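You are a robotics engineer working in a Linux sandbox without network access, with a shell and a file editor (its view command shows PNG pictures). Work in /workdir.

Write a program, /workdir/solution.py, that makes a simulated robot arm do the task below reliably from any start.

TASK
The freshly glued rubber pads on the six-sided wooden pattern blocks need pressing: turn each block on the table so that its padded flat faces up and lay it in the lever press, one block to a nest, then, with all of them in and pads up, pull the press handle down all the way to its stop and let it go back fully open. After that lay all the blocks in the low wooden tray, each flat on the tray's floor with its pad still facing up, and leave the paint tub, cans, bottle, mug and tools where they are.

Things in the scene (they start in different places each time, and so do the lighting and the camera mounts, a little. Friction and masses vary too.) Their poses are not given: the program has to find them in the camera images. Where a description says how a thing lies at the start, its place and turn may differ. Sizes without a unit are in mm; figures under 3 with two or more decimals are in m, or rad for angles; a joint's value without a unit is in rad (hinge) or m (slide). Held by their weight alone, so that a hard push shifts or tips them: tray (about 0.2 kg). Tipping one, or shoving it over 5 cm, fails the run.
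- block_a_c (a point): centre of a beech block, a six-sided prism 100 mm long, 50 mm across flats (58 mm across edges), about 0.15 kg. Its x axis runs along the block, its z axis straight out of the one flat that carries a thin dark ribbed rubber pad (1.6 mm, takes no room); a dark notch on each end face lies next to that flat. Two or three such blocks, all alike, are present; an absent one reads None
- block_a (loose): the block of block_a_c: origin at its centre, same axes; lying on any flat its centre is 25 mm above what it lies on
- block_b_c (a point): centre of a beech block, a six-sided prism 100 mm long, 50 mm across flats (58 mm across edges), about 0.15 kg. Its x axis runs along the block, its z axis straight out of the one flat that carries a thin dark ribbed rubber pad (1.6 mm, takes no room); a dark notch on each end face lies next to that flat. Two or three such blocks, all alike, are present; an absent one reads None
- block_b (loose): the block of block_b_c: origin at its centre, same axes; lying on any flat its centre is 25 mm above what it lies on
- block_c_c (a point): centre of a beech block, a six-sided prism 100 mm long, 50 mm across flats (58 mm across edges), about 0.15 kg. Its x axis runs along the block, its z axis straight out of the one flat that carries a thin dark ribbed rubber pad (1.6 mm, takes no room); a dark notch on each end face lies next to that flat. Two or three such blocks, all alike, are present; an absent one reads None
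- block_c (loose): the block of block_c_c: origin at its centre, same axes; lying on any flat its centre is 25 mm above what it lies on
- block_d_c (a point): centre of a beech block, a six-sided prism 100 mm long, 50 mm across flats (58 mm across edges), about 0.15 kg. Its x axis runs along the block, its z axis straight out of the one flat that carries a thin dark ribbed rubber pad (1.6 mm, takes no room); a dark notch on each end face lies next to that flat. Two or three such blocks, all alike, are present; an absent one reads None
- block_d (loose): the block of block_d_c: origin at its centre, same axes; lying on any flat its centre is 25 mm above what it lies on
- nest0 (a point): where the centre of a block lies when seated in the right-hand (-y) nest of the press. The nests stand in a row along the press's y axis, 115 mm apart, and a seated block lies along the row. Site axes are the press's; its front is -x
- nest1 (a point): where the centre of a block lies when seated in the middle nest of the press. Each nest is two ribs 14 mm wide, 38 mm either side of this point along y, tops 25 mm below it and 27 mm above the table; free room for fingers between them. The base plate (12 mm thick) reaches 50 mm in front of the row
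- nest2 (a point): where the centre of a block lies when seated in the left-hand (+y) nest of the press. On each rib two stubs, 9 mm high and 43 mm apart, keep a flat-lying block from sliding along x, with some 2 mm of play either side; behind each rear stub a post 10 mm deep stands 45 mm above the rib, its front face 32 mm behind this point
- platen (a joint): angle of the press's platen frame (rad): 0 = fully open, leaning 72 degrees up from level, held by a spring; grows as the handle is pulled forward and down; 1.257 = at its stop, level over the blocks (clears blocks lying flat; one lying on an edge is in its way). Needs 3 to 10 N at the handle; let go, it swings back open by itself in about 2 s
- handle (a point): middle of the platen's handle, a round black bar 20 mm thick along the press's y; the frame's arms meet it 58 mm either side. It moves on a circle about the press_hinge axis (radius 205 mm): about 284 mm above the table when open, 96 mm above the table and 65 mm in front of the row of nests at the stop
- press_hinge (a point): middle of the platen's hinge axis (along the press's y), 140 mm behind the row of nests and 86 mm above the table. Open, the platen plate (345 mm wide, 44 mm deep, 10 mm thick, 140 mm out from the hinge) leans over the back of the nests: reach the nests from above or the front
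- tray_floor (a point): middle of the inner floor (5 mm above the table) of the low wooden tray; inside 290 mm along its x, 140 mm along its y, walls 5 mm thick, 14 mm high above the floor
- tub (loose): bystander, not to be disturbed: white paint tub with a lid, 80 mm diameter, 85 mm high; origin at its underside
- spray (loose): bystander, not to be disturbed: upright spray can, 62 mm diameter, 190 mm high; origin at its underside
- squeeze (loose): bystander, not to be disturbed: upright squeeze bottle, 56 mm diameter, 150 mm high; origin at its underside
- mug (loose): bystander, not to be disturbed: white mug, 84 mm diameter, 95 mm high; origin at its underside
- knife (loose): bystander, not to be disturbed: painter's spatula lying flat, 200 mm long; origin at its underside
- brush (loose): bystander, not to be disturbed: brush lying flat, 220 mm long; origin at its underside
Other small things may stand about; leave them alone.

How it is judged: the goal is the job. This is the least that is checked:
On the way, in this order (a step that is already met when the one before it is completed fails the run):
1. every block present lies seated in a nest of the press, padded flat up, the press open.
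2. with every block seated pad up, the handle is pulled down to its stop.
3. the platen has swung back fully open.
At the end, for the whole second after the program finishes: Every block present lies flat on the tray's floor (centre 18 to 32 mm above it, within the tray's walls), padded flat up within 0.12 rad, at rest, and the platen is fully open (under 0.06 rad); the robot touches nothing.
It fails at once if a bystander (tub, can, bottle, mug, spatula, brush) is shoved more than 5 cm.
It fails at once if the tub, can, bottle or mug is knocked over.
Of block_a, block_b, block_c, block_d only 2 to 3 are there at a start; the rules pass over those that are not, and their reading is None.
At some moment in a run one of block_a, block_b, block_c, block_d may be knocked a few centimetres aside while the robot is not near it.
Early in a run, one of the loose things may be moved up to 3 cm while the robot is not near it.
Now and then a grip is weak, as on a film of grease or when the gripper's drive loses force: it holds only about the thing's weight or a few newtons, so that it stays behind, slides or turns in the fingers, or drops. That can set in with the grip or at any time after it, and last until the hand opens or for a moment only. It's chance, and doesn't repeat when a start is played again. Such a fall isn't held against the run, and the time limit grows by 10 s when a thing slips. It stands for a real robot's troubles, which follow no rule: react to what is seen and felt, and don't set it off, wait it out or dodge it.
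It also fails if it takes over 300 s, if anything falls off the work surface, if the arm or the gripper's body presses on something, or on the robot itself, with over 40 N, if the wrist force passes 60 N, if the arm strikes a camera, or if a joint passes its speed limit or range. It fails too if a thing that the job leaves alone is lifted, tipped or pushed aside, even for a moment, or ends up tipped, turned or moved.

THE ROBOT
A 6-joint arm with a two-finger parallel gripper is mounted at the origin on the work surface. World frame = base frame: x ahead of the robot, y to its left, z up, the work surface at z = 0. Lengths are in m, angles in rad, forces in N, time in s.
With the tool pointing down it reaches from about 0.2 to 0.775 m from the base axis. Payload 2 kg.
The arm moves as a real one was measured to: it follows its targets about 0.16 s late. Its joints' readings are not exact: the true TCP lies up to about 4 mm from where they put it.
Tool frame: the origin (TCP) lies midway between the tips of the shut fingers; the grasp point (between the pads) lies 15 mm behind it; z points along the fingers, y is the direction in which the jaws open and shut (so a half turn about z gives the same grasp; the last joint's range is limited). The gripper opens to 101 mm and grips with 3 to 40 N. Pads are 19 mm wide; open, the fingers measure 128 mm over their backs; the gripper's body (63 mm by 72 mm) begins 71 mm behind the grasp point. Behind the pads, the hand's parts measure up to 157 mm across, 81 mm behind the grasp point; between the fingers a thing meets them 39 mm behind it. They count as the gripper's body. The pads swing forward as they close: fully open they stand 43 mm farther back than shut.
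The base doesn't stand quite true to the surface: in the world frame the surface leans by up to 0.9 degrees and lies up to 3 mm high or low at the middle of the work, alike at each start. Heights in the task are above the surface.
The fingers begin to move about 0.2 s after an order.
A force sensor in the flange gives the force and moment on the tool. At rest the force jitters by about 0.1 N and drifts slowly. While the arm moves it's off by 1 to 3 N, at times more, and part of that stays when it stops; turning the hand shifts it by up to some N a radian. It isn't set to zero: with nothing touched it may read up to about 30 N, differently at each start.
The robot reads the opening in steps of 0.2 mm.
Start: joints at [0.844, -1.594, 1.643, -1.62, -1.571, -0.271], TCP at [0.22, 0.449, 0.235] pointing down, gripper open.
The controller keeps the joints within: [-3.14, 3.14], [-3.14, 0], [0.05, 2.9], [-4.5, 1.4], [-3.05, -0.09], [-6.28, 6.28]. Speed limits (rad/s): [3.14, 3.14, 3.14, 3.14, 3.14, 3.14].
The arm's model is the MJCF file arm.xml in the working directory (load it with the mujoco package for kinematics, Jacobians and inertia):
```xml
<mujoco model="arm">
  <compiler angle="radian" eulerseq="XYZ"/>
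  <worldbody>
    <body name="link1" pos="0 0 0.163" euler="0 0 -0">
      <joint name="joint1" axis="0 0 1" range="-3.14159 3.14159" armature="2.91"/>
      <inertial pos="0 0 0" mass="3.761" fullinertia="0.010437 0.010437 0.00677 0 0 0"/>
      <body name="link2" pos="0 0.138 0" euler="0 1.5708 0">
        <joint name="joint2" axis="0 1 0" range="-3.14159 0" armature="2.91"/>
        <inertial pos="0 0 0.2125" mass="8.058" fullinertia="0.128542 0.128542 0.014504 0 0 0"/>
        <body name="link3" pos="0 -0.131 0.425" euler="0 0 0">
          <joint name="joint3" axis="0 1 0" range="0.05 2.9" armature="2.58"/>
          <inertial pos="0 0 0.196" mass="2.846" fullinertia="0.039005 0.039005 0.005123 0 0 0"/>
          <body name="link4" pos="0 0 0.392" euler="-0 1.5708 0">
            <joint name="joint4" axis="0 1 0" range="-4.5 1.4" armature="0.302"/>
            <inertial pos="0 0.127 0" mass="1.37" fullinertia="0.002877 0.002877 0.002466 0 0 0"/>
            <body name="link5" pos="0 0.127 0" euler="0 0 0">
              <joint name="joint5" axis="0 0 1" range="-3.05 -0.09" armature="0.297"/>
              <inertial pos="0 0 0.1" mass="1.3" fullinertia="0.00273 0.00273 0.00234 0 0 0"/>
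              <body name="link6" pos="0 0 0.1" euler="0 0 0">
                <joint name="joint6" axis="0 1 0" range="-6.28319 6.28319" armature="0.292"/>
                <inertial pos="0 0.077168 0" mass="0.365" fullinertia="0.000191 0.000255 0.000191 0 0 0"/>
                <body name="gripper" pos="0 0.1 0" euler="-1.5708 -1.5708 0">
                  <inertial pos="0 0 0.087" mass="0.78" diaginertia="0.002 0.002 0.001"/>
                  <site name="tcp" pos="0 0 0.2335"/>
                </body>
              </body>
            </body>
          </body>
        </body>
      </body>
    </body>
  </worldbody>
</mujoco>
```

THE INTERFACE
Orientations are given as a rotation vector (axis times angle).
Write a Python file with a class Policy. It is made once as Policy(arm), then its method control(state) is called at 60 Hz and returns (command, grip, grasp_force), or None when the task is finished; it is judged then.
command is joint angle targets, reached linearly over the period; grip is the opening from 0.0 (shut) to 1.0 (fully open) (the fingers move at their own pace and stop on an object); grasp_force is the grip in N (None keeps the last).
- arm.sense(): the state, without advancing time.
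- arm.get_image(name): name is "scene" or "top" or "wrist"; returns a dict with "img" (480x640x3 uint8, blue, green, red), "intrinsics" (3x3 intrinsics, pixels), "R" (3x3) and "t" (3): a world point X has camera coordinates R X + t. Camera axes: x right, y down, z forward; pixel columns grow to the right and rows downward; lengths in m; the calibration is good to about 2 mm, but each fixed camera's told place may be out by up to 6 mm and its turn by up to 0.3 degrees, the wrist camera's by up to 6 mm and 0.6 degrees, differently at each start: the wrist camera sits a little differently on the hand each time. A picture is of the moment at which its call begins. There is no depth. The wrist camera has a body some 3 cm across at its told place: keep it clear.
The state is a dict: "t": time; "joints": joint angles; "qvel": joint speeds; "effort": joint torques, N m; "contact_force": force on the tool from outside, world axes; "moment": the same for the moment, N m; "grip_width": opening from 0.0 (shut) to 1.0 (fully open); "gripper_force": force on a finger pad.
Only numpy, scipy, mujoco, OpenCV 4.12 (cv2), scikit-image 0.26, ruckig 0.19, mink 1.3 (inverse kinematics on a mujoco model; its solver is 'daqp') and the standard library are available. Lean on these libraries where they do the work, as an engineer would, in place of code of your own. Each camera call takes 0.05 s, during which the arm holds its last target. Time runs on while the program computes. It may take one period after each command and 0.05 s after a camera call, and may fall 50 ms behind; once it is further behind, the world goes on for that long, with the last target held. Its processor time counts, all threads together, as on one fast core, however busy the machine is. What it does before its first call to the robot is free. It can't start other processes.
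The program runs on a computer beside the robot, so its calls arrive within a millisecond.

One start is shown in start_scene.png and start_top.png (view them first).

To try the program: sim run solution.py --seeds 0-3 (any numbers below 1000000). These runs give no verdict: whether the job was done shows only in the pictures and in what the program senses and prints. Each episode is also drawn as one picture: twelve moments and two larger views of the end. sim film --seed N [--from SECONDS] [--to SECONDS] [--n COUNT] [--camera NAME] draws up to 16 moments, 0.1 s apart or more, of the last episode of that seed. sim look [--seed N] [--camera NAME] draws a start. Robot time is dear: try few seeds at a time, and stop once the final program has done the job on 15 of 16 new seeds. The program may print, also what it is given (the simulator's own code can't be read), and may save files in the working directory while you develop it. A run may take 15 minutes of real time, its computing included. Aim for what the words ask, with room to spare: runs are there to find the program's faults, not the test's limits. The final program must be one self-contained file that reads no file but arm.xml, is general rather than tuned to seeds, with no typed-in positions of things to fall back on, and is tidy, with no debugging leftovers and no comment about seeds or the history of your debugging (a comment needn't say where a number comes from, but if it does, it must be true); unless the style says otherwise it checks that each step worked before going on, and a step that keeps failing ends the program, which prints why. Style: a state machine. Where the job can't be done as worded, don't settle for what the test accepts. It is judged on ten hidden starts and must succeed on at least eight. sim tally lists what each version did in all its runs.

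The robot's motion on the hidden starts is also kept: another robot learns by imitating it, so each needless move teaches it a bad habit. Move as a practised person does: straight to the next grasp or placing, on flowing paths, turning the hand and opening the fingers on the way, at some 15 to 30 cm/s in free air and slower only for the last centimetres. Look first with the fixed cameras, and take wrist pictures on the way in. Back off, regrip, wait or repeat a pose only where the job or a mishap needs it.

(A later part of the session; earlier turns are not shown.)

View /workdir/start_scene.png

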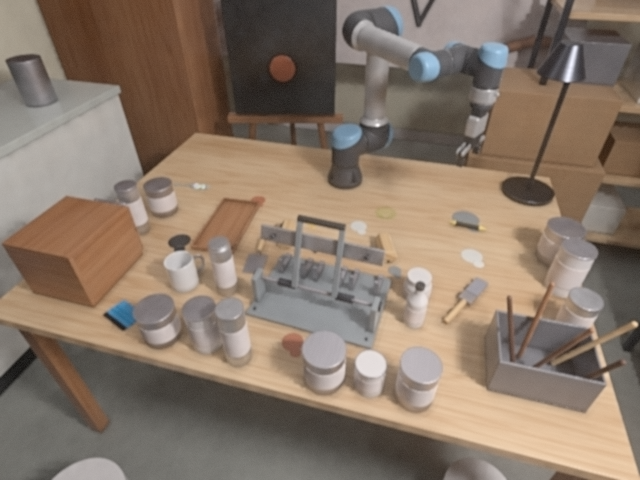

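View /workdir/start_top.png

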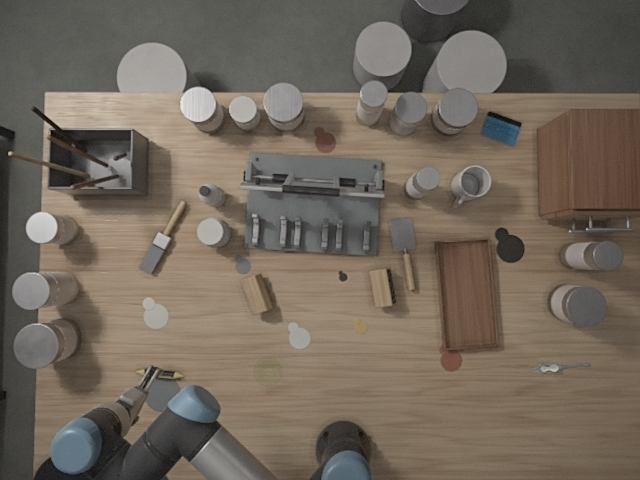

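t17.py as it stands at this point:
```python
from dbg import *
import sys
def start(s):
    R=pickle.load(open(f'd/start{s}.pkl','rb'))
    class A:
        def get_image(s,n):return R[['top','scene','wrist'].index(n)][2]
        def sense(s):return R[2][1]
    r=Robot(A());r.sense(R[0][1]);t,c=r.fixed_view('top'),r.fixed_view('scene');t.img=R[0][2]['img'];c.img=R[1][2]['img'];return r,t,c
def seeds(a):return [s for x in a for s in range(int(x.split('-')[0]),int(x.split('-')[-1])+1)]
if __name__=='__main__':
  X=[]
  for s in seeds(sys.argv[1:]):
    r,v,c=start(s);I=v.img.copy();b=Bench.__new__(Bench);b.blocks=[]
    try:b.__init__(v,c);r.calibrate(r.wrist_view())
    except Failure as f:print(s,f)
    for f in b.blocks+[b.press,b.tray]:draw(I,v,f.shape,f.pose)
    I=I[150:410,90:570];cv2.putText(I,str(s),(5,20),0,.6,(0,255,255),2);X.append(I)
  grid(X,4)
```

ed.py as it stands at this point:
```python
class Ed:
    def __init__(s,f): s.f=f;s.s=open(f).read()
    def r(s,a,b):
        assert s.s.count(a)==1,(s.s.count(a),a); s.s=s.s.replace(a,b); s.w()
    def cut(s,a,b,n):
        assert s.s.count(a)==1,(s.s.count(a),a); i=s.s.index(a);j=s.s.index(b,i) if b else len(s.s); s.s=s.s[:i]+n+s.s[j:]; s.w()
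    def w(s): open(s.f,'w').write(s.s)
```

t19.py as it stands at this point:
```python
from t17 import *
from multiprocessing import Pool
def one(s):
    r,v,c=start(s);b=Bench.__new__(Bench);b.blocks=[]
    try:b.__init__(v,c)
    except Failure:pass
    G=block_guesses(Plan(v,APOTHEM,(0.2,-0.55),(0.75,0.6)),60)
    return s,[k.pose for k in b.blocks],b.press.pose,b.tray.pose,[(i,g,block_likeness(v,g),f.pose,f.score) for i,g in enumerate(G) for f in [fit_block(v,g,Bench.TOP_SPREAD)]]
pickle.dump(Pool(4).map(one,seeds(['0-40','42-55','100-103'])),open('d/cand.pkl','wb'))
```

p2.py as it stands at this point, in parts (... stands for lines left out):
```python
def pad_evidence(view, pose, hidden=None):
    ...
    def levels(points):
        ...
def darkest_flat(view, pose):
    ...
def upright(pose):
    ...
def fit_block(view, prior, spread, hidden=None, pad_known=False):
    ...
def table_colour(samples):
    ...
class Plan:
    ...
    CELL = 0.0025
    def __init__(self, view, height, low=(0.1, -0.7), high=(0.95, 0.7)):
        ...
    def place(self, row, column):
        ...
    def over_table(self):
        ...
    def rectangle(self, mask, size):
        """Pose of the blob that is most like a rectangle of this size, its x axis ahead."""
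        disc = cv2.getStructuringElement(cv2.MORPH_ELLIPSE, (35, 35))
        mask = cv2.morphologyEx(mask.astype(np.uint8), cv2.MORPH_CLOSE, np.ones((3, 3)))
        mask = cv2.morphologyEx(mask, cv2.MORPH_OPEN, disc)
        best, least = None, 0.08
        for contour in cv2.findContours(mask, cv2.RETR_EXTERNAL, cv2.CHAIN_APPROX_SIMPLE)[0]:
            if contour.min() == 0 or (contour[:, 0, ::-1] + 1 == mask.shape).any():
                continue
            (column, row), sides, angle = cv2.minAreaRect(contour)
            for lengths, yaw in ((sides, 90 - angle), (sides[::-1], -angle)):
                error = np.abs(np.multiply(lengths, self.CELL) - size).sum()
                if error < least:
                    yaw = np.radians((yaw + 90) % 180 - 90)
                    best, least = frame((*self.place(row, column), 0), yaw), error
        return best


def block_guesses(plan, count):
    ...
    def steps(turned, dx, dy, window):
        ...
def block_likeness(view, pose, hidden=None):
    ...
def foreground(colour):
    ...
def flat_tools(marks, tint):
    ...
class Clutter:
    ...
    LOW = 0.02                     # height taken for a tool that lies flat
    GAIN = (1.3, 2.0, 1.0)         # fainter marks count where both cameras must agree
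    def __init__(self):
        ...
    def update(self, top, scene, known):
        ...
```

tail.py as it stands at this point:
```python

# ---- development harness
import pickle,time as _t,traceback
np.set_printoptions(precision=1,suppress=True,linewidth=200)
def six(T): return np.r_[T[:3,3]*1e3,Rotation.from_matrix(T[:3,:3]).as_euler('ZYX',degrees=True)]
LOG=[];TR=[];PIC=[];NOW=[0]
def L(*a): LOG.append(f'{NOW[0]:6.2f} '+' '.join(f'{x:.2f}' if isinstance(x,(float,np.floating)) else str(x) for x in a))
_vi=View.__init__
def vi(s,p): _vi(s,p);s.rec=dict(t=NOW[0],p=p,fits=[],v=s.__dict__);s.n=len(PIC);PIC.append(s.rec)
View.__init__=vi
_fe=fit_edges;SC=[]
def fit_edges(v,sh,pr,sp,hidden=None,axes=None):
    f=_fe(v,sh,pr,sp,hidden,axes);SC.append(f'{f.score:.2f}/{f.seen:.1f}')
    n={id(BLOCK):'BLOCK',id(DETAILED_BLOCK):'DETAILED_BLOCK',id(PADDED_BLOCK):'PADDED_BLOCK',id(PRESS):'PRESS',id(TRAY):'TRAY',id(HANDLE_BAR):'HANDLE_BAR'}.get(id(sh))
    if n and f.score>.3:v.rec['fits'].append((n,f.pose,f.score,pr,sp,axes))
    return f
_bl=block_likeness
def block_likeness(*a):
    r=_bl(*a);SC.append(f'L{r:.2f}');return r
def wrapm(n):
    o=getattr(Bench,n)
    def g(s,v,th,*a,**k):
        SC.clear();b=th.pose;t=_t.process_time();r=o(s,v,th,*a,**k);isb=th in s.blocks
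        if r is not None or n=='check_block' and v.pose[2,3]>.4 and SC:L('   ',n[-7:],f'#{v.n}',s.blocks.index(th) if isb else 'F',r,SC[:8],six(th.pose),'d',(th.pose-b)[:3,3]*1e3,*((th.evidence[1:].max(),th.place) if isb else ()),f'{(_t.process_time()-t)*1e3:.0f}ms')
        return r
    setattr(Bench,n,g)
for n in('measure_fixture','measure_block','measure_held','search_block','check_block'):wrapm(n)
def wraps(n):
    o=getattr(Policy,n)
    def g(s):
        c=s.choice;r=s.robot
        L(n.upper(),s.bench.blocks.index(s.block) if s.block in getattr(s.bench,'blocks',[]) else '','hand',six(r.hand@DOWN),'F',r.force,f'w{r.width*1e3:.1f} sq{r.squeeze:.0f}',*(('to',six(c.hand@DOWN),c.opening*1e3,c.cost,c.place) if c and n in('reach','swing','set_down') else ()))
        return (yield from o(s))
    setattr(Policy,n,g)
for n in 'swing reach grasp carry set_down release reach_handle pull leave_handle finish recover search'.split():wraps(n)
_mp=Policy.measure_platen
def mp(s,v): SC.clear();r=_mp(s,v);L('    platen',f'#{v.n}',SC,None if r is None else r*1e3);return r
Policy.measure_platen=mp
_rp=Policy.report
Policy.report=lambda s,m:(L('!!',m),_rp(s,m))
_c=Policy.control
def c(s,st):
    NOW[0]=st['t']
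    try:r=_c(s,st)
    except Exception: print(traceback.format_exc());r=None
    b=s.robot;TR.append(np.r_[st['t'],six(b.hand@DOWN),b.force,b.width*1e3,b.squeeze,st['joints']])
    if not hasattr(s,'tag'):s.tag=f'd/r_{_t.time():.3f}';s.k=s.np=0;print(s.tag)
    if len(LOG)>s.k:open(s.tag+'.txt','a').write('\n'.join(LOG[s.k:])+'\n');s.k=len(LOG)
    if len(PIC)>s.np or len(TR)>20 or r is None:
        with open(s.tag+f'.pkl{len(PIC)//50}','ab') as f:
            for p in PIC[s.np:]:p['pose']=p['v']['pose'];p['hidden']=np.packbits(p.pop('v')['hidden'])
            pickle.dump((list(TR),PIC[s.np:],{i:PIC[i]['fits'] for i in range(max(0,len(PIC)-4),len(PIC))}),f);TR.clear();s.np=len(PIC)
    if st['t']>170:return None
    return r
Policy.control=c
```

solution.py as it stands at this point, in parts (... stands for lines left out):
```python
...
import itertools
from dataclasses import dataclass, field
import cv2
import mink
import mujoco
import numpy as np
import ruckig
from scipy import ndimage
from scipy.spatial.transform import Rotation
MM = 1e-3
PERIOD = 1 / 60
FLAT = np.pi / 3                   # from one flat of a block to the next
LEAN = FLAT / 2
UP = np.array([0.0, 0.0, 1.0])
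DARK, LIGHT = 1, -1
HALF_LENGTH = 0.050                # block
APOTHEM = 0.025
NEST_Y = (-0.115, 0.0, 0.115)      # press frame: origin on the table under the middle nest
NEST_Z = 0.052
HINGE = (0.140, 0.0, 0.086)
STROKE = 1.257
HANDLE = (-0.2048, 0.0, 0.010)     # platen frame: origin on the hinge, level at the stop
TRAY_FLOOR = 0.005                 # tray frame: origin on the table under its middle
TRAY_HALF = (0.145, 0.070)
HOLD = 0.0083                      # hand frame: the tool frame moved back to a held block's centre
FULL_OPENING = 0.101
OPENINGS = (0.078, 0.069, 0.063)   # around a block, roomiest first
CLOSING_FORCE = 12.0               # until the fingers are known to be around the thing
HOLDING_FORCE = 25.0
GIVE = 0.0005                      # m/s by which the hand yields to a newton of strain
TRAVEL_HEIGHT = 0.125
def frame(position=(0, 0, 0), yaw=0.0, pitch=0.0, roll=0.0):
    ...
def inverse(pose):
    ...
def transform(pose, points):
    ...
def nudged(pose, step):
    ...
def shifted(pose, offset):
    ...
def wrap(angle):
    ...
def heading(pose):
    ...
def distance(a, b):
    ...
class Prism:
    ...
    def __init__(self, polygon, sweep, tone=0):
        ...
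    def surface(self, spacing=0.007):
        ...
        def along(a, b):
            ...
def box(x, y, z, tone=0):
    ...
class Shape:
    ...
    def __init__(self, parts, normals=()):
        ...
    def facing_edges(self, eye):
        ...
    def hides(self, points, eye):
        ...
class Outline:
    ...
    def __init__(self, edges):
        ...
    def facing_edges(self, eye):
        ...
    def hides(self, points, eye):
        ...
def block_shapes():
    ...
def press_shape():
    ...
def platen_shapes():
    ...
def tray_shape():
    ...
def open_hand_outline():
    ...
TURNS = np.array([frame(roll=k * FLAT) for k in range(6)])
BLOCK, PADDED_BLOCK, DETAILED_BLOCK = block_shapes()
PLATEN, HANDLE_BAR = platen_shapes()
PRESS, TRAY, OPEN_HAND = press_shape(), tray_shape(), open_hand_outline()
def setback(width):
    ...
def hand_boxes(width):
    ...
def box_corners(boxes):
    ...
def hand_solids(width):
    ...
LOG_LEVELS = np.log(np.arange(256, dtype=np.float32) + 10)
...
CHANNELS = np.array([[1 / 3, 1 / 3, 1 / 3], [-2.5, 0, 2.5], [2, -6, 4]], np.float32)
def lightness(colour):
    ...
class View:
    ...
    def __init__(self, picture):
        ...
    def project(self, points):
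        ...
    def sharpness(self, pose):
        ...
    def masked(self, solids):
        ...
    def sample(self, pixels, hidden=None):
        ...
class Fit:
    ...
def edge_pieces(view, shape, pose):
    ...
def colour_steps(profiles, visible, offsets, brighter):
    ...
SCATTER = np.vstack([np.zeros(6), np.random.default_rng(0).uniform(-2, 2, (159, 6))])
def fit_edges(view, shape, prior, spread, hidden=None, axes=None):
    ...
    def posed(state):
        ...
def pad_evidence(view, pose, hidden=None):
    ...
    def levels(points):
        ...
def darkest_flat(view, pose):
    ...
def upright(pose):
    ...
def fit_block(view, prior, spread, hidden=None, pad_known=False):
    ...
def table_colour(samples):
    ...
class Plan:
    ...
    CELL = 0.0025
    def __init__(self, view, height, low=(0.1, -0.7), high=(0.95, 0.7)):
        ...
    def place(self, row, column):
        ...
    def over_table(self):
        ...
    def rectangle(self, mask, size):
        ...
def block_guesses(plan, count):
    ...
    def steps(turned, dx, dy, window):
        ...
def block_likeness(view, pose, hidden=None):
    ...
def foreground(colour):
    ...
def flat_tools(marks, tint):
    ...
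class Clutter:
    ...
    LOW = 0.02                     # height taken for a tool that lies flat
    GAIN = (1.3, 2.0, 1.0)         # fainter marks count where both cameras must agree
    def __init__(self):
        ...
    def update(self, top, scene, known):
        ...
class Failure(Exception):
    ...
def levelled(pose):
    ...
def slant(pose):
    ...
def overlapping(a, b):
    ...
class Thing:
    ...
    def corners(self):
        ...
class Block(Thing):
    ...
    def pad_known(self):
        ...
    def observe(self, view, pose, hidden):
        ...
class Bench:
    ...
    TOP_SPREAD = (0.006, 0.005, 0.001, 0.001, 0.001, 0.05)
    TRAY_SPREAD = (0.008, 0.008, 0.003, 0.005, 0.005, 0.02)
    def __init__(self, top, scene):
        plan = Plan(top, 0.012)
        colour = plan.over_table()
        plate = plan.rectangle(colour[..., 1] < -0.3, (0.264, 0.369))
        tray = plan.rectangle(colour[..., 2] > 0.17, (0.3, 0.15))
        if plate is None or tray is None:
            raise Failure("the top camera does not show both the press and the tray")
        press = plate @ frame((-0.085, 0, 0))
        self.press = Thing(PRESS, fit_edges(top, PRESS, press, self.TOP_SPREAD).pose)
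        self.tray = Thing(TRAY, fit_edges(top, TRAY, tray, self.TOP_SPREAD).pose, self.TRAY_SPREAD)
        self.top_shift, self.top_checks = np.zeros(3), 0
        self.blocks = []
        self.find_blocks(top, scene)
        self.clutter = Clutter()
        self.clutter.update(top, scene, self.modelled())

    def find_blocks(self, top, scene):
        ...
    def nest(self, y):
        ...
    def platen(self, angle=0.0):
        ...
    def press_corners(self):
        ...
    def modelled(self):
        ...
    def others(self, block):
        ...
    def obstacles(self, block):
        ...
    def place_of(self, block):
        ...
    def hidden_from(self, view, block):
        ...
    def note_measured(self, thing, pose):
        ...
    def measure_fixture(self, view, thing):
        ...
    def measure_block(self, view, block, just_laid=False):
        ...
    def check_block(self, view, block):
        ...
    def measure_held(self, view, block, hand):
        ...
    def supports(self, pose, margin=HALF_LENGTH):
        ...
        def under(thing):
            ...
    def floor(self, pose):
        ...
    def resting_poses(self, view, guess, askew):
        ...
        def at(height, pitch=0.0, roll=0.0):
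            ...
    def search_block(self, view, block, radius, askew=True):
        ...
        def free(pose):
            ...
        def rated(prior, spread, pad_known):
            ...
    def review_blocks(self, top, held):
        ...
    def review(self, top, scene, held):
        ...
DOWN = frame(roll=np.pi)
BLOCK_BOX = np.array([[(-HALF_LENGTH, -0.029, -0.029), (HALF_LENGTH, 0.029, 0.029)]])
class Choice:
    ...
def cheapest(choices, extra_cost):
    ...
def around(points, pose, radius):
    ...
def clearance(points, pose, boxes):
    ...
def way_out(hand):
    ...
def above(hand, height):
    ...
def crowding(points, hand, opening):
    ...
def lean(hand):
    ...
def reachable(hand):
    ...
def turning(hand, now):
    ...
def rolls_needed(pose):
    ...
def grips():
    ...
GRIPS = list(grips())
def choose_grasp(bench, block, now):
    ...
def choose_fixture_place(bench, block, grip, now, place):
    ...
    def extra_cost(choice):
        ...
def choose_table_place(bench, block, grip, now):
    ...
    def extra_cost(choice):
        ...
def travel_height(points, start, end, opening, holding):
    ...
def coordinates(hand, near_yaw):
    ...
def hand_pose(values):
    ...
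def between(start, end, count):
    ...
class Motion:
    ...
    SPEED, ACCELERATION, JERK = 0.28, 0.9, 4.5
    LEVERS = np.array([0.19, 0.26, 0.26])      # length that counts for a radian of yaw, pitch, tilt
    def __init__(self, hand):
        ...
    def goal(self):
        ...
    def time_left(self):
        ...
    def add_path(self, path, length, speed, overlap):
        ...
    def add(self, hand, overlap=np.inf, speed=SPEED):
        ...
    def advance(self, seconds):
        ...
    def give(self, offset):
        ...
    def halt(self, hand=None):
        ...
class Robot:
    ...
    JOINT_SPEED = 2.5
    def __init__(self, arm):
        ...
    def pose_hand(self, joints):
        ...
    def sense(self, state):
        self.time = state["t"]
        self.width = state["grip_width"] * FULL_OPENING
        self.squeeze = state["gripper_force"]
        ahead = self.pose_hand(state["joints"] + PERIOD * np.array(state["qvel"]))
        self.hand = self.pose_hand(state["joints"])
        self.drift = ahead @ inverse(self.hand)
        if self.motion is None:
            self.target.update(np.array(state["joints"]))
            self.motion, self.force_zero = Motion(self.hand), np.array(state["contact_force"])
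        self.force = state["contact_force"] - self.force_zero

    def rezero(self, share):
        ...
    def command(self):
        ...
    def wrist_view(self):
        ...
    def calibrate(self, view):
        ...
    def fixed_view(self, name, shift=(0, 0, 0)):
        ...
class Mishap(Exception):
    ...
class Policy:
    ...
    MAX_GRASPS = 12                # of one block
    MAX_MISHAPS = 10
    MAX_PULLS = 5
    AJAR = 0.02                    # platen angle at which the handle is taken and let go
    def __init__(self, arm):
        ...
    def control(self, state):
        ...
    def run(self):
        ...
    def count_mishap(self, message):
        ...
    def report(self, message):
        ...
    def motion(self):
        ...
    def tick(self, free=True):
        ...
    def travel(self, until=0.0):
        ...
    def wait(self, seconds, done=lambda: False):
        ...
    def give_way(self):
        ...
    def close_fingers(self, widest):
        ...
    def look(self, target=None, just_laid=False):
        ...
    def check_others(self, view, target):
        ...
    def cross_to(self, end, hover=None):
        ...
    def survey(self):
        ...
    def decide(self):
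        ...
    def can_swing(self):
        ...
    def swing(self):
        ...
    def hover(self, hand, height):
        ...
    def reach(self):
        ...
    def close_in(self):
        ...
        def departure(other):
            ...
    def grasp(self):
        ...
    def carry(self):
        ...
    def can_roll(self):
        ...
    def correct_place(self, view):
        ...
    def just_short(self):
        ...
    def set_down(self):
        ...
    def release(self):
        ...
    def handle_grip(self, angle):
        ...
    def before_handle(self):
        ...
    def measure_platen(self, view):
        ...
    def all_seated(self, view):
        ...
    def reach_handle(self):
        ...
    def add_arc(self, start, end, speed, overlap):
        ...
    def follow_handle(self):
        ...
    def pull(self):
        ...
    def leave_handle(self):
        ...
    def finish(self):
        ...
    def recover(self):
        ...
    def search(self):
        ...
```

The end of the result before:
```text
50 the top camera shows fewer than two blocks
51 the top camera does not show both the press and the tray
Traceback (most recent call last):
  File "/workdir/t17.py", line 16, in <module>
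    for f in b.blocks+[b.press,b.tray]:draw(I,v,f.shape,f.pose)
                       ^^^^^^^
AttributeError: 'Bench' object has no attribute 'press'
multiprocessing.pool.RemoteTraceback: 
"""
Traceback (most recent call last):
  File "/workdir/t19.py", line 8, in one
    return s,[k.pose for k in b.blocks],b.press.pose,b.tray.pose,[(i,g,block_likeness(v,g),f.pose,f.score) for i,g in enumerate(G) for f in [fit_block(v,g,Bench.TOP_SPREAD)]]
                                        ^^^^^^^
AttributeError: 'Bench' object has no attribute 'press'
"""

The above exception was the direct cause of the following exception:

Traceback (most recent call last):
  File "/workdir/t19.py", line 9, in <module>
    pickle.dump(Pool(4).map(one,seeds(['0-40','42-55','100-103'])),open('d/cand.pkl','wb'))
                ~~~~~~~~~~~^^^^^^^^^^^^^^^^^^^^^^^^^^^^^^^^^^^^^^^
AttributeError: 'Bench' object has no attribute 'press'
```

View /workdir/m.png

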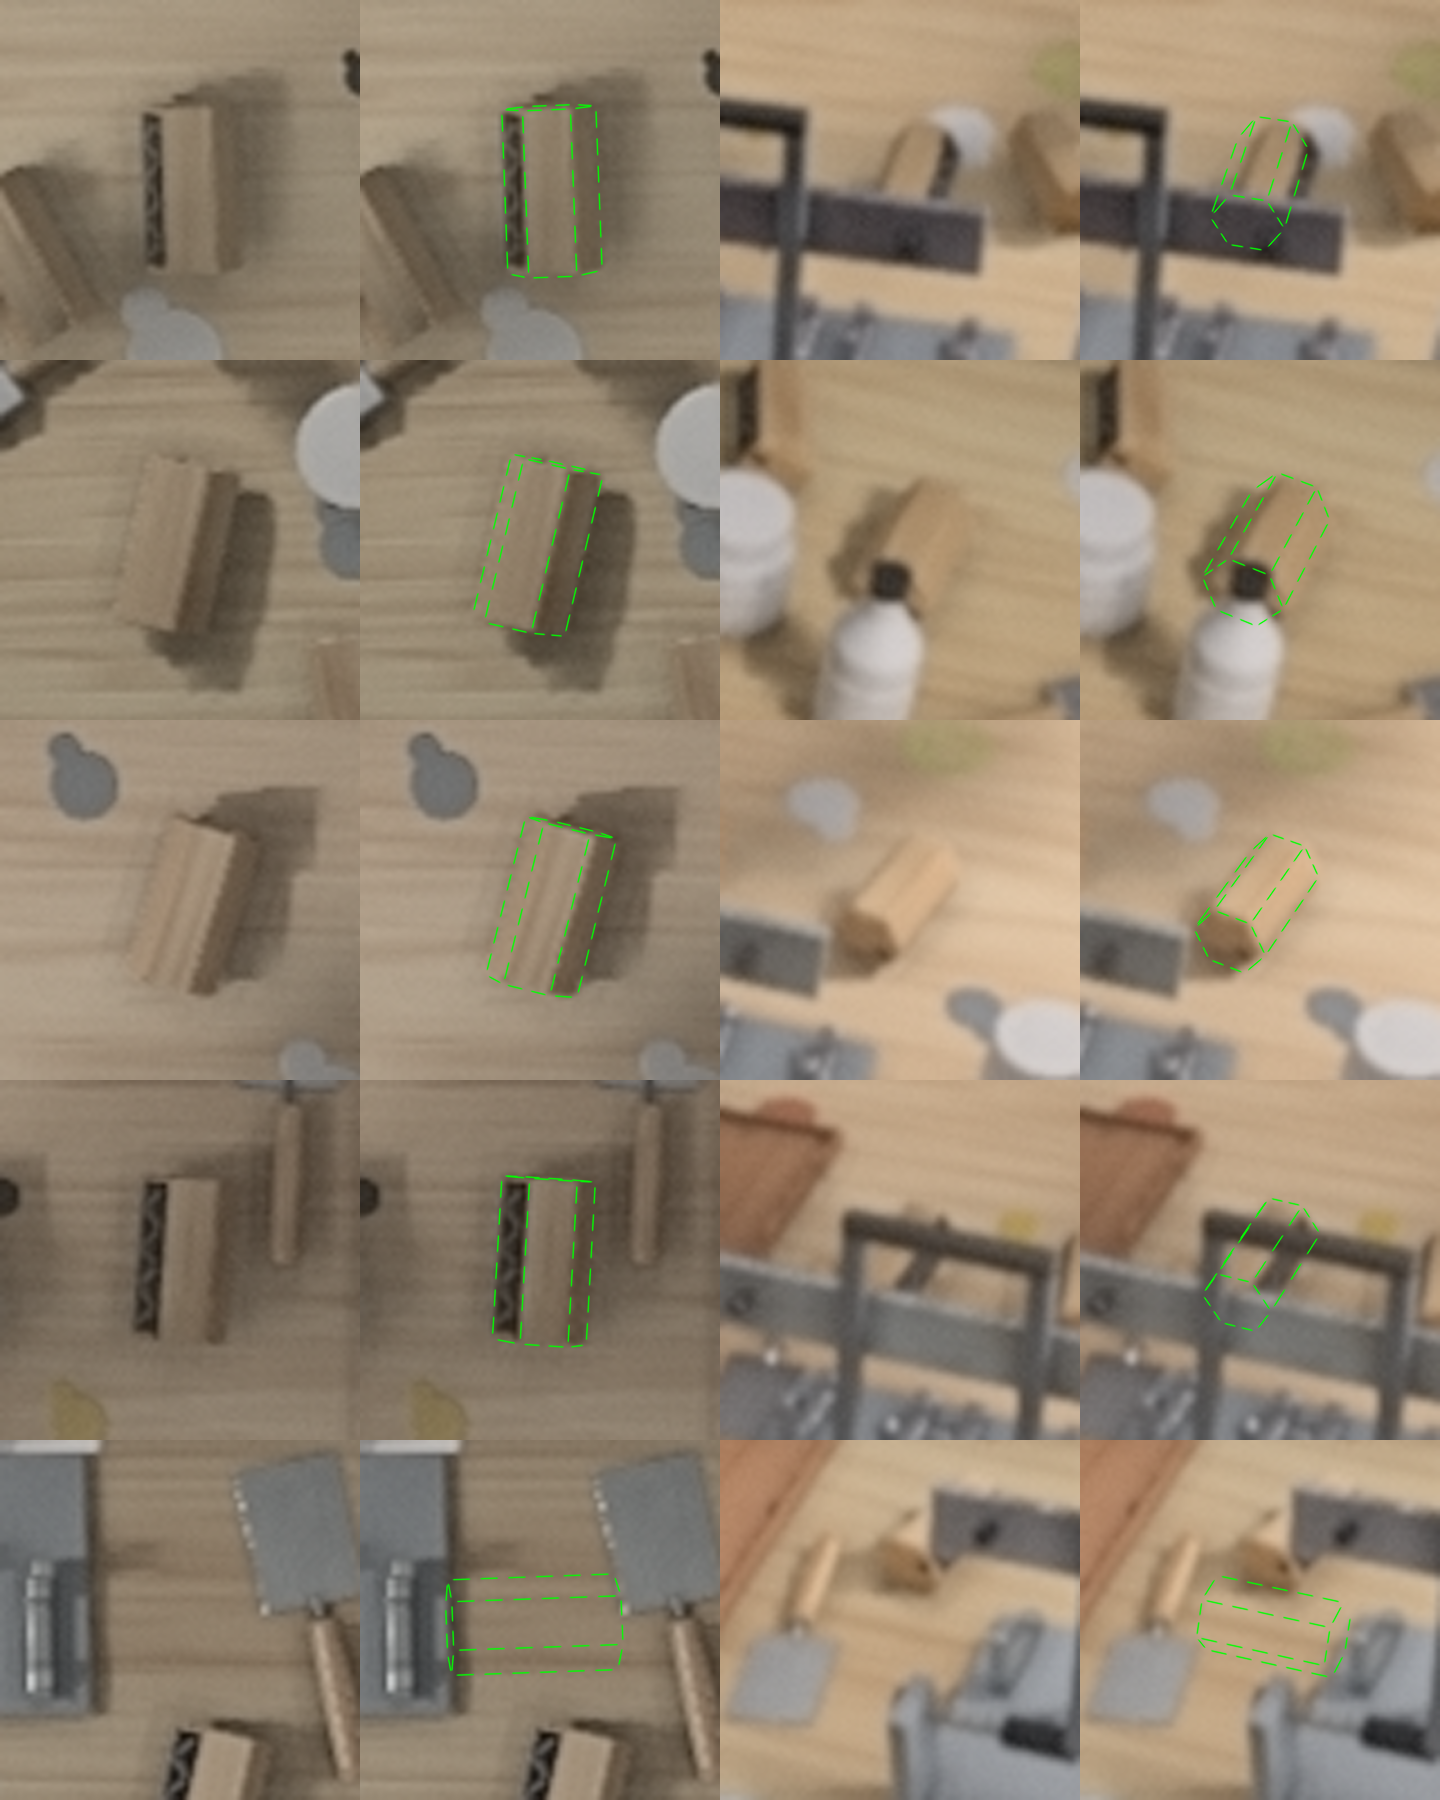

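```bash
cd /workdir && cat > t20.py <<'E'
from t17 import *
X=[]
for s in seeds(['0-40','42-55','100-103']):
    r,v,c=start(s);p=Plan(v,.012);o=p.over_table();out=[]
    for sh,ms,size,off in((PRESS,[o[...,1]<-t for t in(.2,.3,.4,.5)],(.264,.369),-.085),(TRAY,[o[...,2]>t for t in(.1,.17,.24,.31)],(.3,.15),0)):
        for m in ms:
            P=p.rectangle(m,size);out.append(0 if P is None else fit_edges(v,sh,P@frame((off,0,0)),Bench.TOP_SPREAD).score)
    print(s,np.array(out))
    if min(out[1],out[5])<.35:X+=[cv2.resize(v.img,(560,340)),np.uint8(np.dstack([o[...,1]<-.3,o[...,2]>.17,o[...,2]>.3])*255)[::-1,::-1][:340,:560]]
grid(X,2)
E
python3 t20.py
```

View /workdir/m.png

```text
0 [0.   0.61 0.61 0.62 0.47 0.47 0.47 0.46]
1 [0.58 0.58 0.58 0.58 0.47 0.47 0.46 0.46]
2 [0.6  0.6  0.6  0.61 0.47 0.5  0.5  0.51]
3 [0.63 0.63 0.63 0.63 0.47 0.46 0.47 0.47]
4 [0.62 0.62 0.62 0.62 0.43 0.43 0.43 0.43]
5 [0.56 0.55 0.56 0.55 0.51 0.47 0.48 0.48]
6 [0.6  0.61 0.61 0.6  0.49 0.51 0.52 0.  ]
7 [0.61 0.61 0.61 0.61 0.52 0.51 0.52 0.  ]
8 [0.63 0.63 0.62 0.63 0.5  0.5  0.51 0.5 ]
9 [0.59 0.59 0.59 0.59 0.42 0.4  0.4  0.4 ]
10 [0.63 0.63 0.63 0.62 0.5  0.49 0.49 0.5 ]
11 [0.66 0.66 0.66 0.66 0.45 0.45 0.46 0.47]
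12 [0.59 0.59 0.59 0.59 0.47 0.46 0.48 0.47]
13 [0.59 0.58 0.59 0.59 0.44 0.45 0.42 0.  ]
14 [0.6  0.6  0.59 0.6  0.44 0.44 0.44 0.44]
15 [0.61 0.61 0.61 0.61 0.4  0.41 0.42 0.43]
16 [0.54 0.54 0.54 0.53 0.46 0.43 0.47 0.43]
17 [0.53 0.53 0.53 0.53 0.43 0.43 0.43 0.43]
18 [0.59 0.59 0.59 0.59 0.49 0.49 0.47 0.48]
19 [0.63 0.63 0.64 0.64 0.52 0.54 0.54 0.53]
20 [0.62 0.62 0.62 0.62 0.44 0.43 0.44 0.44]
21 [0.62 0.62 0.62 0.   0.44 0.42 0.42 0.43]
22 [0.61 0.61 0.61 0.61 0.52 0.51 0.52 0.51]
23 [0.66 0.66 0.66 0.66 0.46 0.46 0.46 0.45]
24 [0.   0.64 0.62 0.64 0.49 0.47 0.48 0.48]
25 [0.51 0.51 0.52 0.51 0.41 0.42 0.42 0.42]
26 [0.62 0.62 0.62 0.62 0.45 0.45 0.   0.  ]
27 [0.   0.61 0.61 0.61 0.47 0.49 0.48 0.47]
28 [0.65 0.65 0.65 0.65 0.48 0.49 0.49 0.5 ]
29 [0.62 0.63 0.62 0.63 0.43 0.43 0.47 0.43]
30 [0.59 0.6  0.6  0.6  0.55 0.55 0.55 0.55]
31 [0.63 0.63 0.63 0.63 0.46 0.43 0.45 0.  ]
32 [0.62 0.62 0.62 0.62 0.45 0.46 0.46 0.47]
33 [0.62 0.62 0.62 0.62 0.48 0.48 0.48 0.5 ]
34 [0.   0.57 0.58 0.58 0.44 0.45 0.46 0.46]
35 [0.56 0.56 0.56 0.56 0.41 0.43 0.44 0.45]
36 [0.62 0.62 0.63 0.62 0.46 0.46 0.48 0.44]
37 [0.54 0.53 0.53 0.53 0.51 0.51 0.5  0.  ]
38 [0.53 0.53 0.53 0.53 0.46 0.47 0.47 0.47]
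39 [0.62 0.62 0.62 0.62 0.43 0.42 0.42 0.43]
40 [0.64 0.64 0.64 0.64 0.45 0.45 0.45 0.43]
42 [0.52 0.52 0.52 0.52 0.45 0.43 0.46 0.46]
43 [0.59 0.59 0.59 0.59 0.42 0.42 0.41 0.41]
44 [0.   0.65 0.65 0.65 0.46 0.43 0.4  0.45]
45 [0.62 0.62 0.62 0.62 0.47 0.48 0.48 0.46]
46 [0.64 0.64 0.64 0.64 0.48 0.49 0.5  0.5 ]
47 [0.62 0.62 0.62 0.62 0.51 0.51 0.51 0.5 ]
48 [0.64 0.64 0.64 0.63 0.45 0.44 0.45 0.45]
49 [0.63 0.63 0.63 0.63 0.51 0.5  0.51 0.  ]
50 [0.66 0.66 0.66 0.66 0.46 0.47 0.43 0.48]
51 [0.   0.   0.42 0.61 0.45 0.45 0.45 0.45]
52 [0.64 0.64 0.64 0.64 0.49 0.48 0.47 0.47]
53 [0.64 0.64 0.64 0.64 0.51 0.5  0.52 0.52]
54 [0.61 0.61 0.61 0.   0.44 0.44 0.44 0.44]
55 [0.62 0.62 0.62 0.62 0.46 0.46 0.46 0.46]
100 [0.57 0.57 0.57 0.56 0.45 0.45 0.45 0.45]
101 [0.56 0.57 0.61 0.61 0.48 0.47 0.49 0.48]
102 [0.   0.6  0.6  0.6  0.48 0.48 0.45 0.  ]
103 [0.61 0.61 0.61 0.61 0.5  0.5  0.5  0.5 ]
```

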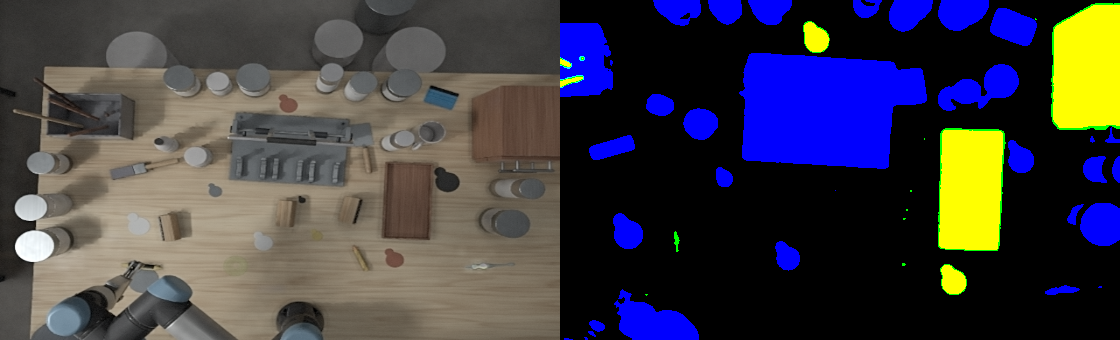

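```bash
cd /workdir && cat > e8.py <<'E'
from ed import Ed
e=Ed('p2.py')
e.r('''        disc = cv2.getStructuringElement(cv2.MORPH_ELLIPSE, (35, 35))
''','')
e.r('''        mask = cv2.morphologyEx(mask, cv2.MORPH_OPEN, disc)
''','''        for _ in range(2):         # open with a large disc, to shed what touches the blob
            mask = np.uint8(cv2.distanceTransform(mask, cv2.DIST_L2, 5) <= 0.38 * min(size) / self.CELL)
''')
e.r("cv2.MORPH_CLOSE, np.ones((3, 3)))","cv2.MORPH_CLOSE, np.ones((3, 3)))\n        mask = np.uint8(ndimage.binary_fill_holes(mask))")
e=Ed('p3.py')
e.cut("        plate = plan.rectangle(","        self.top_shift, self",'''
        def locate(name, shape, masks, size, origin):
            blobs = [plan.rectangle(mask, size) for mask in masks]
            fits = [fit_edges(top, shape, blob @ frame(origin), self.TOP_SPREAD) for blob in blobs if blob is not None]
            if not any(fit.score > 0.3 for fit in fits):
                raise Failure(f"the top camera does not show the {name}")
            return max(fits, key=lambda fit: fit.score).pose

        grey = [colour[..., 1] < level for level in (-0.3, -0.4, -0.5)]
        red = [colour[..., 2] > level for level in (0.1, 0.17, 0.24)]
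        self.press = Thing(PRESS, locate("press", PRESS, grey, (0.264, 0.369), (-0.085, 0, 0)))
        self.tray = Thing(TRAY, locate("tray", TRAY, red, (0.3, 0.15), (0, 0, 0)), self.TRAY_SPREAD)
''')
e.r('''        self.squeeze = state["gripper_force"]
''','')
e=Ed('tail.py');e.r("    NOW[0]=st['t']\n","    NOW[0]=st['t'];s.robot.squeeze=st['gripper_force']\n")
E
python3 e8.py; python3 t20.py | tr -d '[]' | awk '$3<.45||$4<.45||$5<.45||$6<.38||$7<.38||$8<.38'; python3 t17.py 40 42-55; python3 t19.py
```

View /workdir/m.png

```text
20 0.62 0.62 0.62 0.   0.44 0.42 0.43 0.44
21 0.62 0.62 0.62 0.   0.44 0.43 0.44 0.44
23 0.67 0.66 0.67 0.   0.46 0.46 0.44 0.45
26 0.62 0.62 0.62 0.62 0.47 0.46 0.   0.  
54 0.61 0.61 0.61 0.   0.42 0.45 0.45 0.43
101 0.61 0.61 0.61 0.   0.46 0.46 0.46 0.49
50 the top camera shows fewer than two blocks
Traceback (most recent call last):
  File "/workdir/t20.py", line 10, in <module>
    grid(X,2)
    ~~~~^^^^^
  File "/workdir/dbg.py", line 14, in grid
    X=list(X)+[X[0]*0]*(-len(X)%n);cv2.imwrite(name,np.vstack([np.hstack(X[i:i+n]) for i in range(0,len(X),n)]))
               ~^^^
IndexError: list index out of range
```

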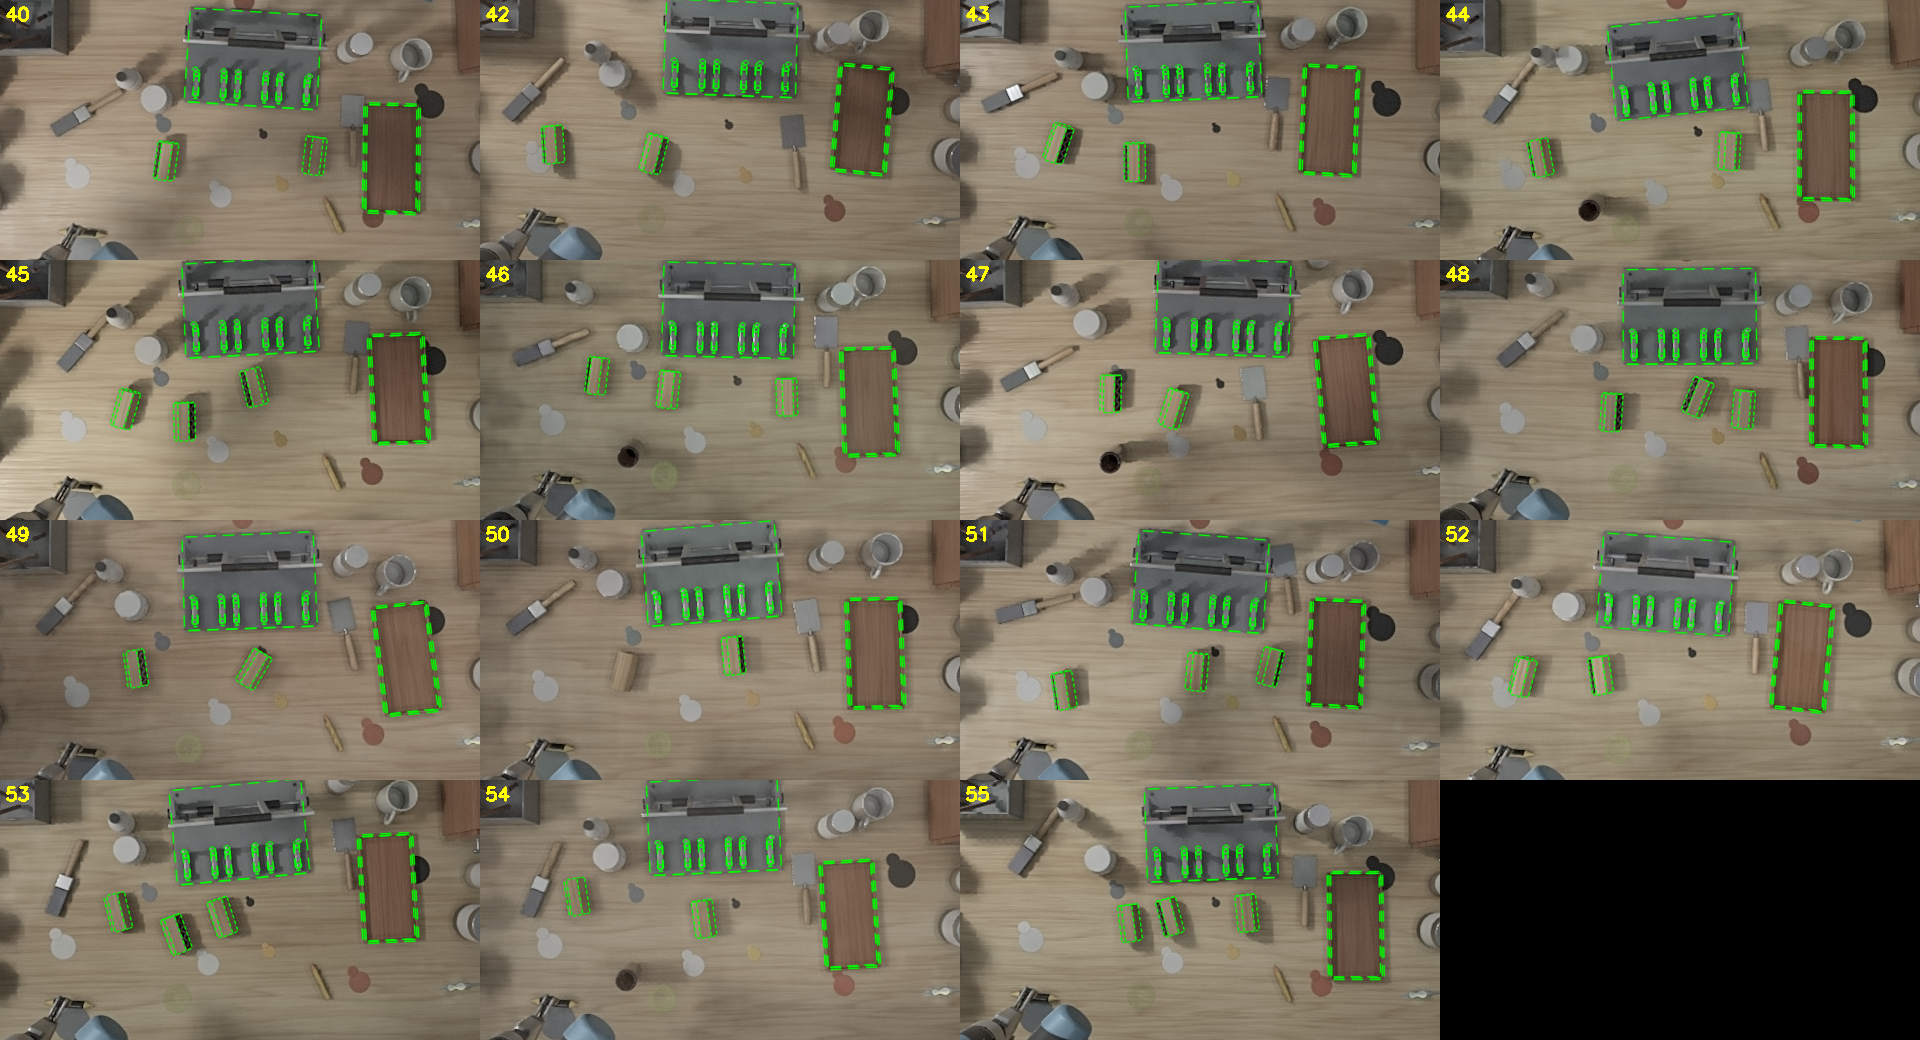

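```bash
cd /workdir && cat > t21.py <<'E'
from t17 import *
from multiprocessing import Pool
C=pickle.load(open('d/cand.pkl','rb'))
ADD={100:[(213,153)],30:[(118,128)],34:[(178,144),(295,145)],50:[(144,151)]}
def one(a):
    s,B,PP,TP,K=a;r,v,c=start(s);T=[b[:3,3] for b in B if not(s==101 and b[0,3]>.55)]
    for px in ADD.get(s,[]):
        d=v.pose[:3,:3]@np.linalg.inv(v.intrinsics)@(px[0]+90,px[1]+150,1);p=v.pose[:3,3]+d*(.025-v.pose[2,3])/d[2]
        T.append(max((k for k in K if np.linalg.norm(k[3][:3,3]-p)<.02),key=lambda k:k[4])[3][:3,3])
    hid=c.masked([np.vstack([transform(PP,PRESS.corners),transform(PP@frame(HINGE,pitch=STROKE),PLATEN.corners)])]);R=[]
    for i,g,L0,P,sc in K:
        D=[np.linalg.norm(t-P[:3,3]) for t in T];j=int(np.argmin(D));P=upright(P)
        on=any(((transform(inverse(F)@P,BLOCK.surface)>sh.corners.min(0)+.003)&(transform(inverse(F)@P,BLOCK.surface)<sh.corners.max(0)-.003))[:,:2].all(1).any() for F,sh in((PP,PRESS),(TP,TRAY)))
        sd=fit_edges(c,BLOCK,P,(.006,.006,.002,.001,.001,.02),hid)
        R.append(dict(s=s,j=j,d=D[j],i=i,L0=L0,P=P,sc=sc,L=block_likeness(v,P),on=on,side=sd.score,seen=sd.seen,pad=pad_evidence(v,P).max()))
    return R
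if __name__=='__main__':pickle.dump(sum(Pool(4).map(one,C),[]),open('d/feat.pkl','wb'))
E
python3 t21.py; cat > t22.py <<'E'
from t17 import *
R=pickle.load(open('d/feat.pkl','rb'));V={s:start(s)[1] for s in {r['s'] for r in R}}
R=[r for r in R if not r['on'] and r['sc']>.3]
def cues(v,P):
    x=np.arange(-.07,.0701,.0025);y=np.arange(-.05,.0501,.0025);X,Y=np.meshgrid(x,y,indexing='ij');Z=np.clip((.0289-abs(Y))*1.732,0,.025)
    c=v.sample(v.project(transform(P,np.dstack([X,Y,Z]))))[0]
    ins=abs(x)<.044;ring=(abs(X)>.058)|(abs(Y)>.037);ar=table_colour(c[ring])
    top=c[ins][:,abs(y)<.012];body=c[ins][:,abs(y)<.026]
    prof=body.mean(0);f={}
    f['red']=top[...,2].mean()-ar[2];f['warm']=top[...,1].mean()-ar[1]
    t=(c-ar)@(0,.6,1);t=cv2.blur(t,(5,9));f['tint']=np.percentile(t[ins][:,abs(y)<.012],20)
    f['shade']=np.log(prof[:,0].std()+.01)
    f['uneven']=np.log((top-top.mean(0))[...,0].std())
    f['unevenb']=np.log(np.sort((body-prof)[...,0].std(0))[:14].mean())
    w=abs(y)<.026;e=[np.sqrt(((c[(k*x>.039)&(k*x<.046)].mean(0)-c[(k*x>.054)&(k*x<.061)].mean(0))[w,0]**2).mean()) for k in(-1,1)]
    f['ends']=np.log(min(e))
    return f
for r in R:r.update(cues(V[r['s']],r['P']))
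best={}
for r in R:
    if r['d']<.006 and r['sc']>best.get((r['s'],r['j']),{'sc':0})['sc']:best[r['s'],r['j']]=r
POS=list(best.values());NEG=[r for r in R if r['d']>.04];print(len(POS),len(NEG))
if __name__=='__main__':
  np.set_printoptions(precision=3)
  N=[r for r in NEG if r['L']>.15];print(len(N))
  for k in 'i L0 sc L side pad red warm tint shade uneven unevenb ends'.split():print(k,np.percentile([r[k] for r in POS],[0,2,10,50,90,100]),np.percentile([r[k] for r in N],[0,2,10,50,90,98,100]))
  pickle.dump((POS,NEG,R),open('d/f2.pkl','wb'))
E
python3 t22.py
```

```text
140 804
482
i [ 0.  0.  0.  2.  8. 27.] [ 0.  1.  4. 18. 47. 56. 59.]
L0 [0.015 0.106 0.381 0.758 0.887 0.959] [0.    0.069 0.124 0.283 0.53  0.767 0.906]
sc [0.4   0.469 0.526 0.631 0.749 0.846] [0.3   0.301 0.307 0.339 0.443 0.527 0.675]
L [0.282 0.409 0.683 0.84  0.938 0.977] [0.15  0.155 0.174 0.292 0.548 0.799 0.929]
side [0.    0.    0.    0.425 0.609 0.714] [0.    0.    0.    0.227 0.337 0.402 0.455]
pad [0.    0.    0.    0.    1.5   2.767] [0.    0.    0.    0.    0.535 1.5   1.5  ]
red [-0.107 -0.059 -0.015  0.092  0.199  0.282] [-0.624 -0.402 -0.071 -0.     0.067  0.137  0.294]
warm [-0.069 -0.029  0.013  0.083  0.153  0.201] [-0.593 -0.448 -0.235  0.01   0.103  0.185  0.249]
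tint [-0.114 -0.061  0.001  0.123  0.236  0.348] [-0.995 -0.677 -0.402 -0.03   0.051  0.145  0.273]
shade [-3.224 -2.369 -1.962 -1.407 -0.704 -0.505] [-3.901 -3.541 -3.218 -2.401 -1.595 -0.974 -0.673]
uneven [-4.718 -4.63  -4.457 -4.053 -3.345 -2.395] [-4.24  -3.721 -3.365 -2.567 -1.505 -0.926 -0.421]
unevenb [-4.72  -4.555 -4.423 -4.087 -3.517 -2.791] [-4.383 -3.793 -3.509 -2.814 -1.853 -1.109 -0.653]
ends [-2.638 -2.179 -1.915 -1.275 -0.647 -0.384] [-4.64  -3.358 -2.799 -1.97  -1.213 -0.809 -0.364]
```

```bash
cd /workdir && cat > t23.py <<'E'
import pickle,numpy as np,itertools
from scipy.optimize import minimize
np.set_printoptions(precision=2,suppress=True,linewidth=200)
POS,NEG,R=pickle.load(open('d/f2.pkl','rb'));A=POS+NEG;y=np.r_[np.ones(len(POS)),-np.ones(len(NEG))];S=np.array([r['s'] for r in A])
for r in A:r['sd']=max(r['side']-.3,0)*(r['seen']>.8);r['tc']=np.clip(r['tint'],-.1,.15)
def fit(X,y):
    m,s=X.mean(0),X.std(0);Z=np.c_[(X-m)/s,np.ones(len(X))]
    w=minimize(lambda w:(np.logaddexp(0,-y*(Z@w)).sum()+.15*w[:-1]@w[:-1],-(y/(1+np.exp(y*(Z@w))))@Z+.3*np.r_[w[:-1],0]),np.zeros(Z.shape[1]),jac=True).x
    return w[:-1]/s,w[-1]-w[:-1]@(m/s)
res=[]
for n in(3,4,5,6):
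  for ks in itertools.combinations('sc L sd pad tc shade uneven unevenb ends'.split(),n):
    X=np.array([[r[k] for k in ks] for r in A]);z=np.zeros(len(A))
    for f in range(4):t=S%4==f;w,b=fit(X[~t],y[~t]);z[t]=X[t]@w+b
    res.append((np.logaddexp(0,-y*z).sum(),ks,np.sort(z[y>0])[:4],np.sort(z[y<0])[-4:],fit(X,y),[(A[i]['s'],A[i]['P'][:2,3]) for i in np.argsort(y*z)[:3]]))
  for r in sorted([r for r in res if len(r[1])==n],key=lambda r:r[0])[:3]:print(*r)
print([(r['s'],r['i'],round(r['L0'],2)) for r in POS if r['L0']<.2 or r['i']>15])
E
python3 t23.py 2>/dev/null
```

```text
17.357104019402932 ('sc', 'L', 'tc') [-1.49 -0.81 -0.81  0.02] [-0.88 -0.14  1.7   3.44] (array([26.15, 12.4 , 24.11]), np.float64(-21.71723065106255)) [(23, array([0.42, 0.02])), (101, array([ 0.57, -0.12])), (50, array([0.41, 0.29]))]
18.29852016746712 ('sc', 'L', 'sd') [-0.56 -0.45 -0.27 -0.25] [-0.41  0.56  0.73  5.14] (array([29.09, 12.93, 22.8 ]), np.float64(-23.611698521325955)) [(23, array([0.42, 0.02])), (101, array([ 0.57, -0.12])), (46, array([0.45, 0.19]))]
18.38207256842686 ('sc', 'tc', 'unevenb') [-3.64 -1.42 -0.29 -0.03] [-0.87 -0.01  0.48  0.93] (array([27.99, 25.86, -5.21]), np.float64(-34.15138906453595)) [(50, array([0.41, 0.29])), (100, array([0.36, 0.2 ])), (23, array([0.42, 0.02]))]
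12.882668959109076 ('sc', 'sd', 'tc', 'unevenb') [-2.21 -1.11 -0.51  0.72] [-0.97 -0.82 -0.02  0.19] (array([26.55, 28.22, 24.37, -5.39]), np.float64(-34.62740585833971)) [(50, array([0.41, 0.29])), (48, array([ 0.42, -0.12])), (34, array([0.42, 0.03]))]
12.89819923925703 ('sc', 'L', 'tc', 'unevenb') [-2.41 -1.66  0.65  0.66] [-1.01 -0.95 -0.35  2.51] (array([24.72,  8.95, 26.2 , -2.87]), np.float64(-29.02953369013666)) [(23, array([0.42, 0.02])), (100, array([0.36, 0.2 ])), (50, array([0.41, 0.29]))]
13.00902660683271 ('sc', 'L', 'pad', 'tc') [-1.48 -0.17 -0.05  0.09] [-1.53 -0.36  1.33  2.45] (array([31.61, 12.71, -2.68, 21.36]), np.float64(-23.92778386202278)) [(101, array([ 0.57, -0.12])), (50, array([0.41, 0.29])), (23, array([0.42, 0.02]))]
8.060940858504942 ('sc', 'L', 'sd', 'tc', 'unevenb') [-0.66 -0.18  0.29  1.2 ] [-1.78 -1.62 -1.39  2.07] (array([23.58,  8.37, 24.1 , 22.97, -3.41]), np.float64(-30.58452138565376)) [(23, array([0.42, 0.02])), (34, array([ 0.43, -0.12])), (50, array([0.41, 0.29]))]
9.546960657344162 ('sc', 'L', 'sd', 'tc', 'uneven') [-1.75 -0.29  0.53  0.59] [-1.45 -1.24 -0.49  1.95] (array([22.25,  8.77, 28.74, 24.16, -2.73]), np.float64(-27.363975016005448)) [(23, array([0.42, 0.02])), (50, array([0.41, 0.29])), (34, array([ 0.43, -0.12]))]
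10.282403804150894 ('sc', 'L', 'sd', 'pad', 'tc') [-0.79 -0.39  0.13  0.6 ] [-1.8  -0.75  1.22  1.69] (array([31.51, 12.11, 19.39, -2.78, 17.5 ]), np.float64(-24.026808882257892)) [(101, array([ 0.57, -0.12])), (23, array([0.42, 0.02])), (48, array([ 0.42, -0.12]))]
6.614070696134763 ('sc', 'L', 'sd', 'pad', 'tc', 'unevenb') [-0.29  0.02  0.64  1.66] [-1.81 -1.29 -0.28  0.84] (array([27.72,  9.28, 22.08, -1.88, 20.23, -2.8 ]), np.float64(-30.502183482227203)) [(23, array([0.42, 0.02])), (50, array([0.41, 0.29])), (34, array([ 0.43, -0.12]))]
7.85692499925021 ('sc', 'L', 'sd', 'pad', 'tc', 'shade') [-0.    0.05  0.49  1.53] [-1.05 -0.98  0.24  1.37] (array([26.99, 13.34, 16.83, -3.96, 17.28,  1.93]), np.float64(-18.72782822238335)) [(23, array([0.42, 0.02])), (101, array([ 0.57, -0.12])), (34, array([ 0.43, -0.12]))]
7.9587474395316 ('sc', 'L', 'sd', 'pad', 'tc', 'uneven') [-1.73  0.42  0.87  1.3 ] [-1.56 -1.14  0.49  0.56] (array([26.91,  9.6 , 25.76, -2.09, 20.27, -2.19]), np.float64(-27.785277026485872)) [(50, array([0.41, 0.29])), (101, array([ 0.57, -0.12])), (23, array([0.42, 0.02]))]
[(1, 19, np.float64(0.02)), (7, 25, np.float64(0.03)), (28, 24, np.float64(0.04)), (30, 23, np.float64(0.82)), (45, 12, np.float64(0.12)), (102, 27, np.float64(0.77))]
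```

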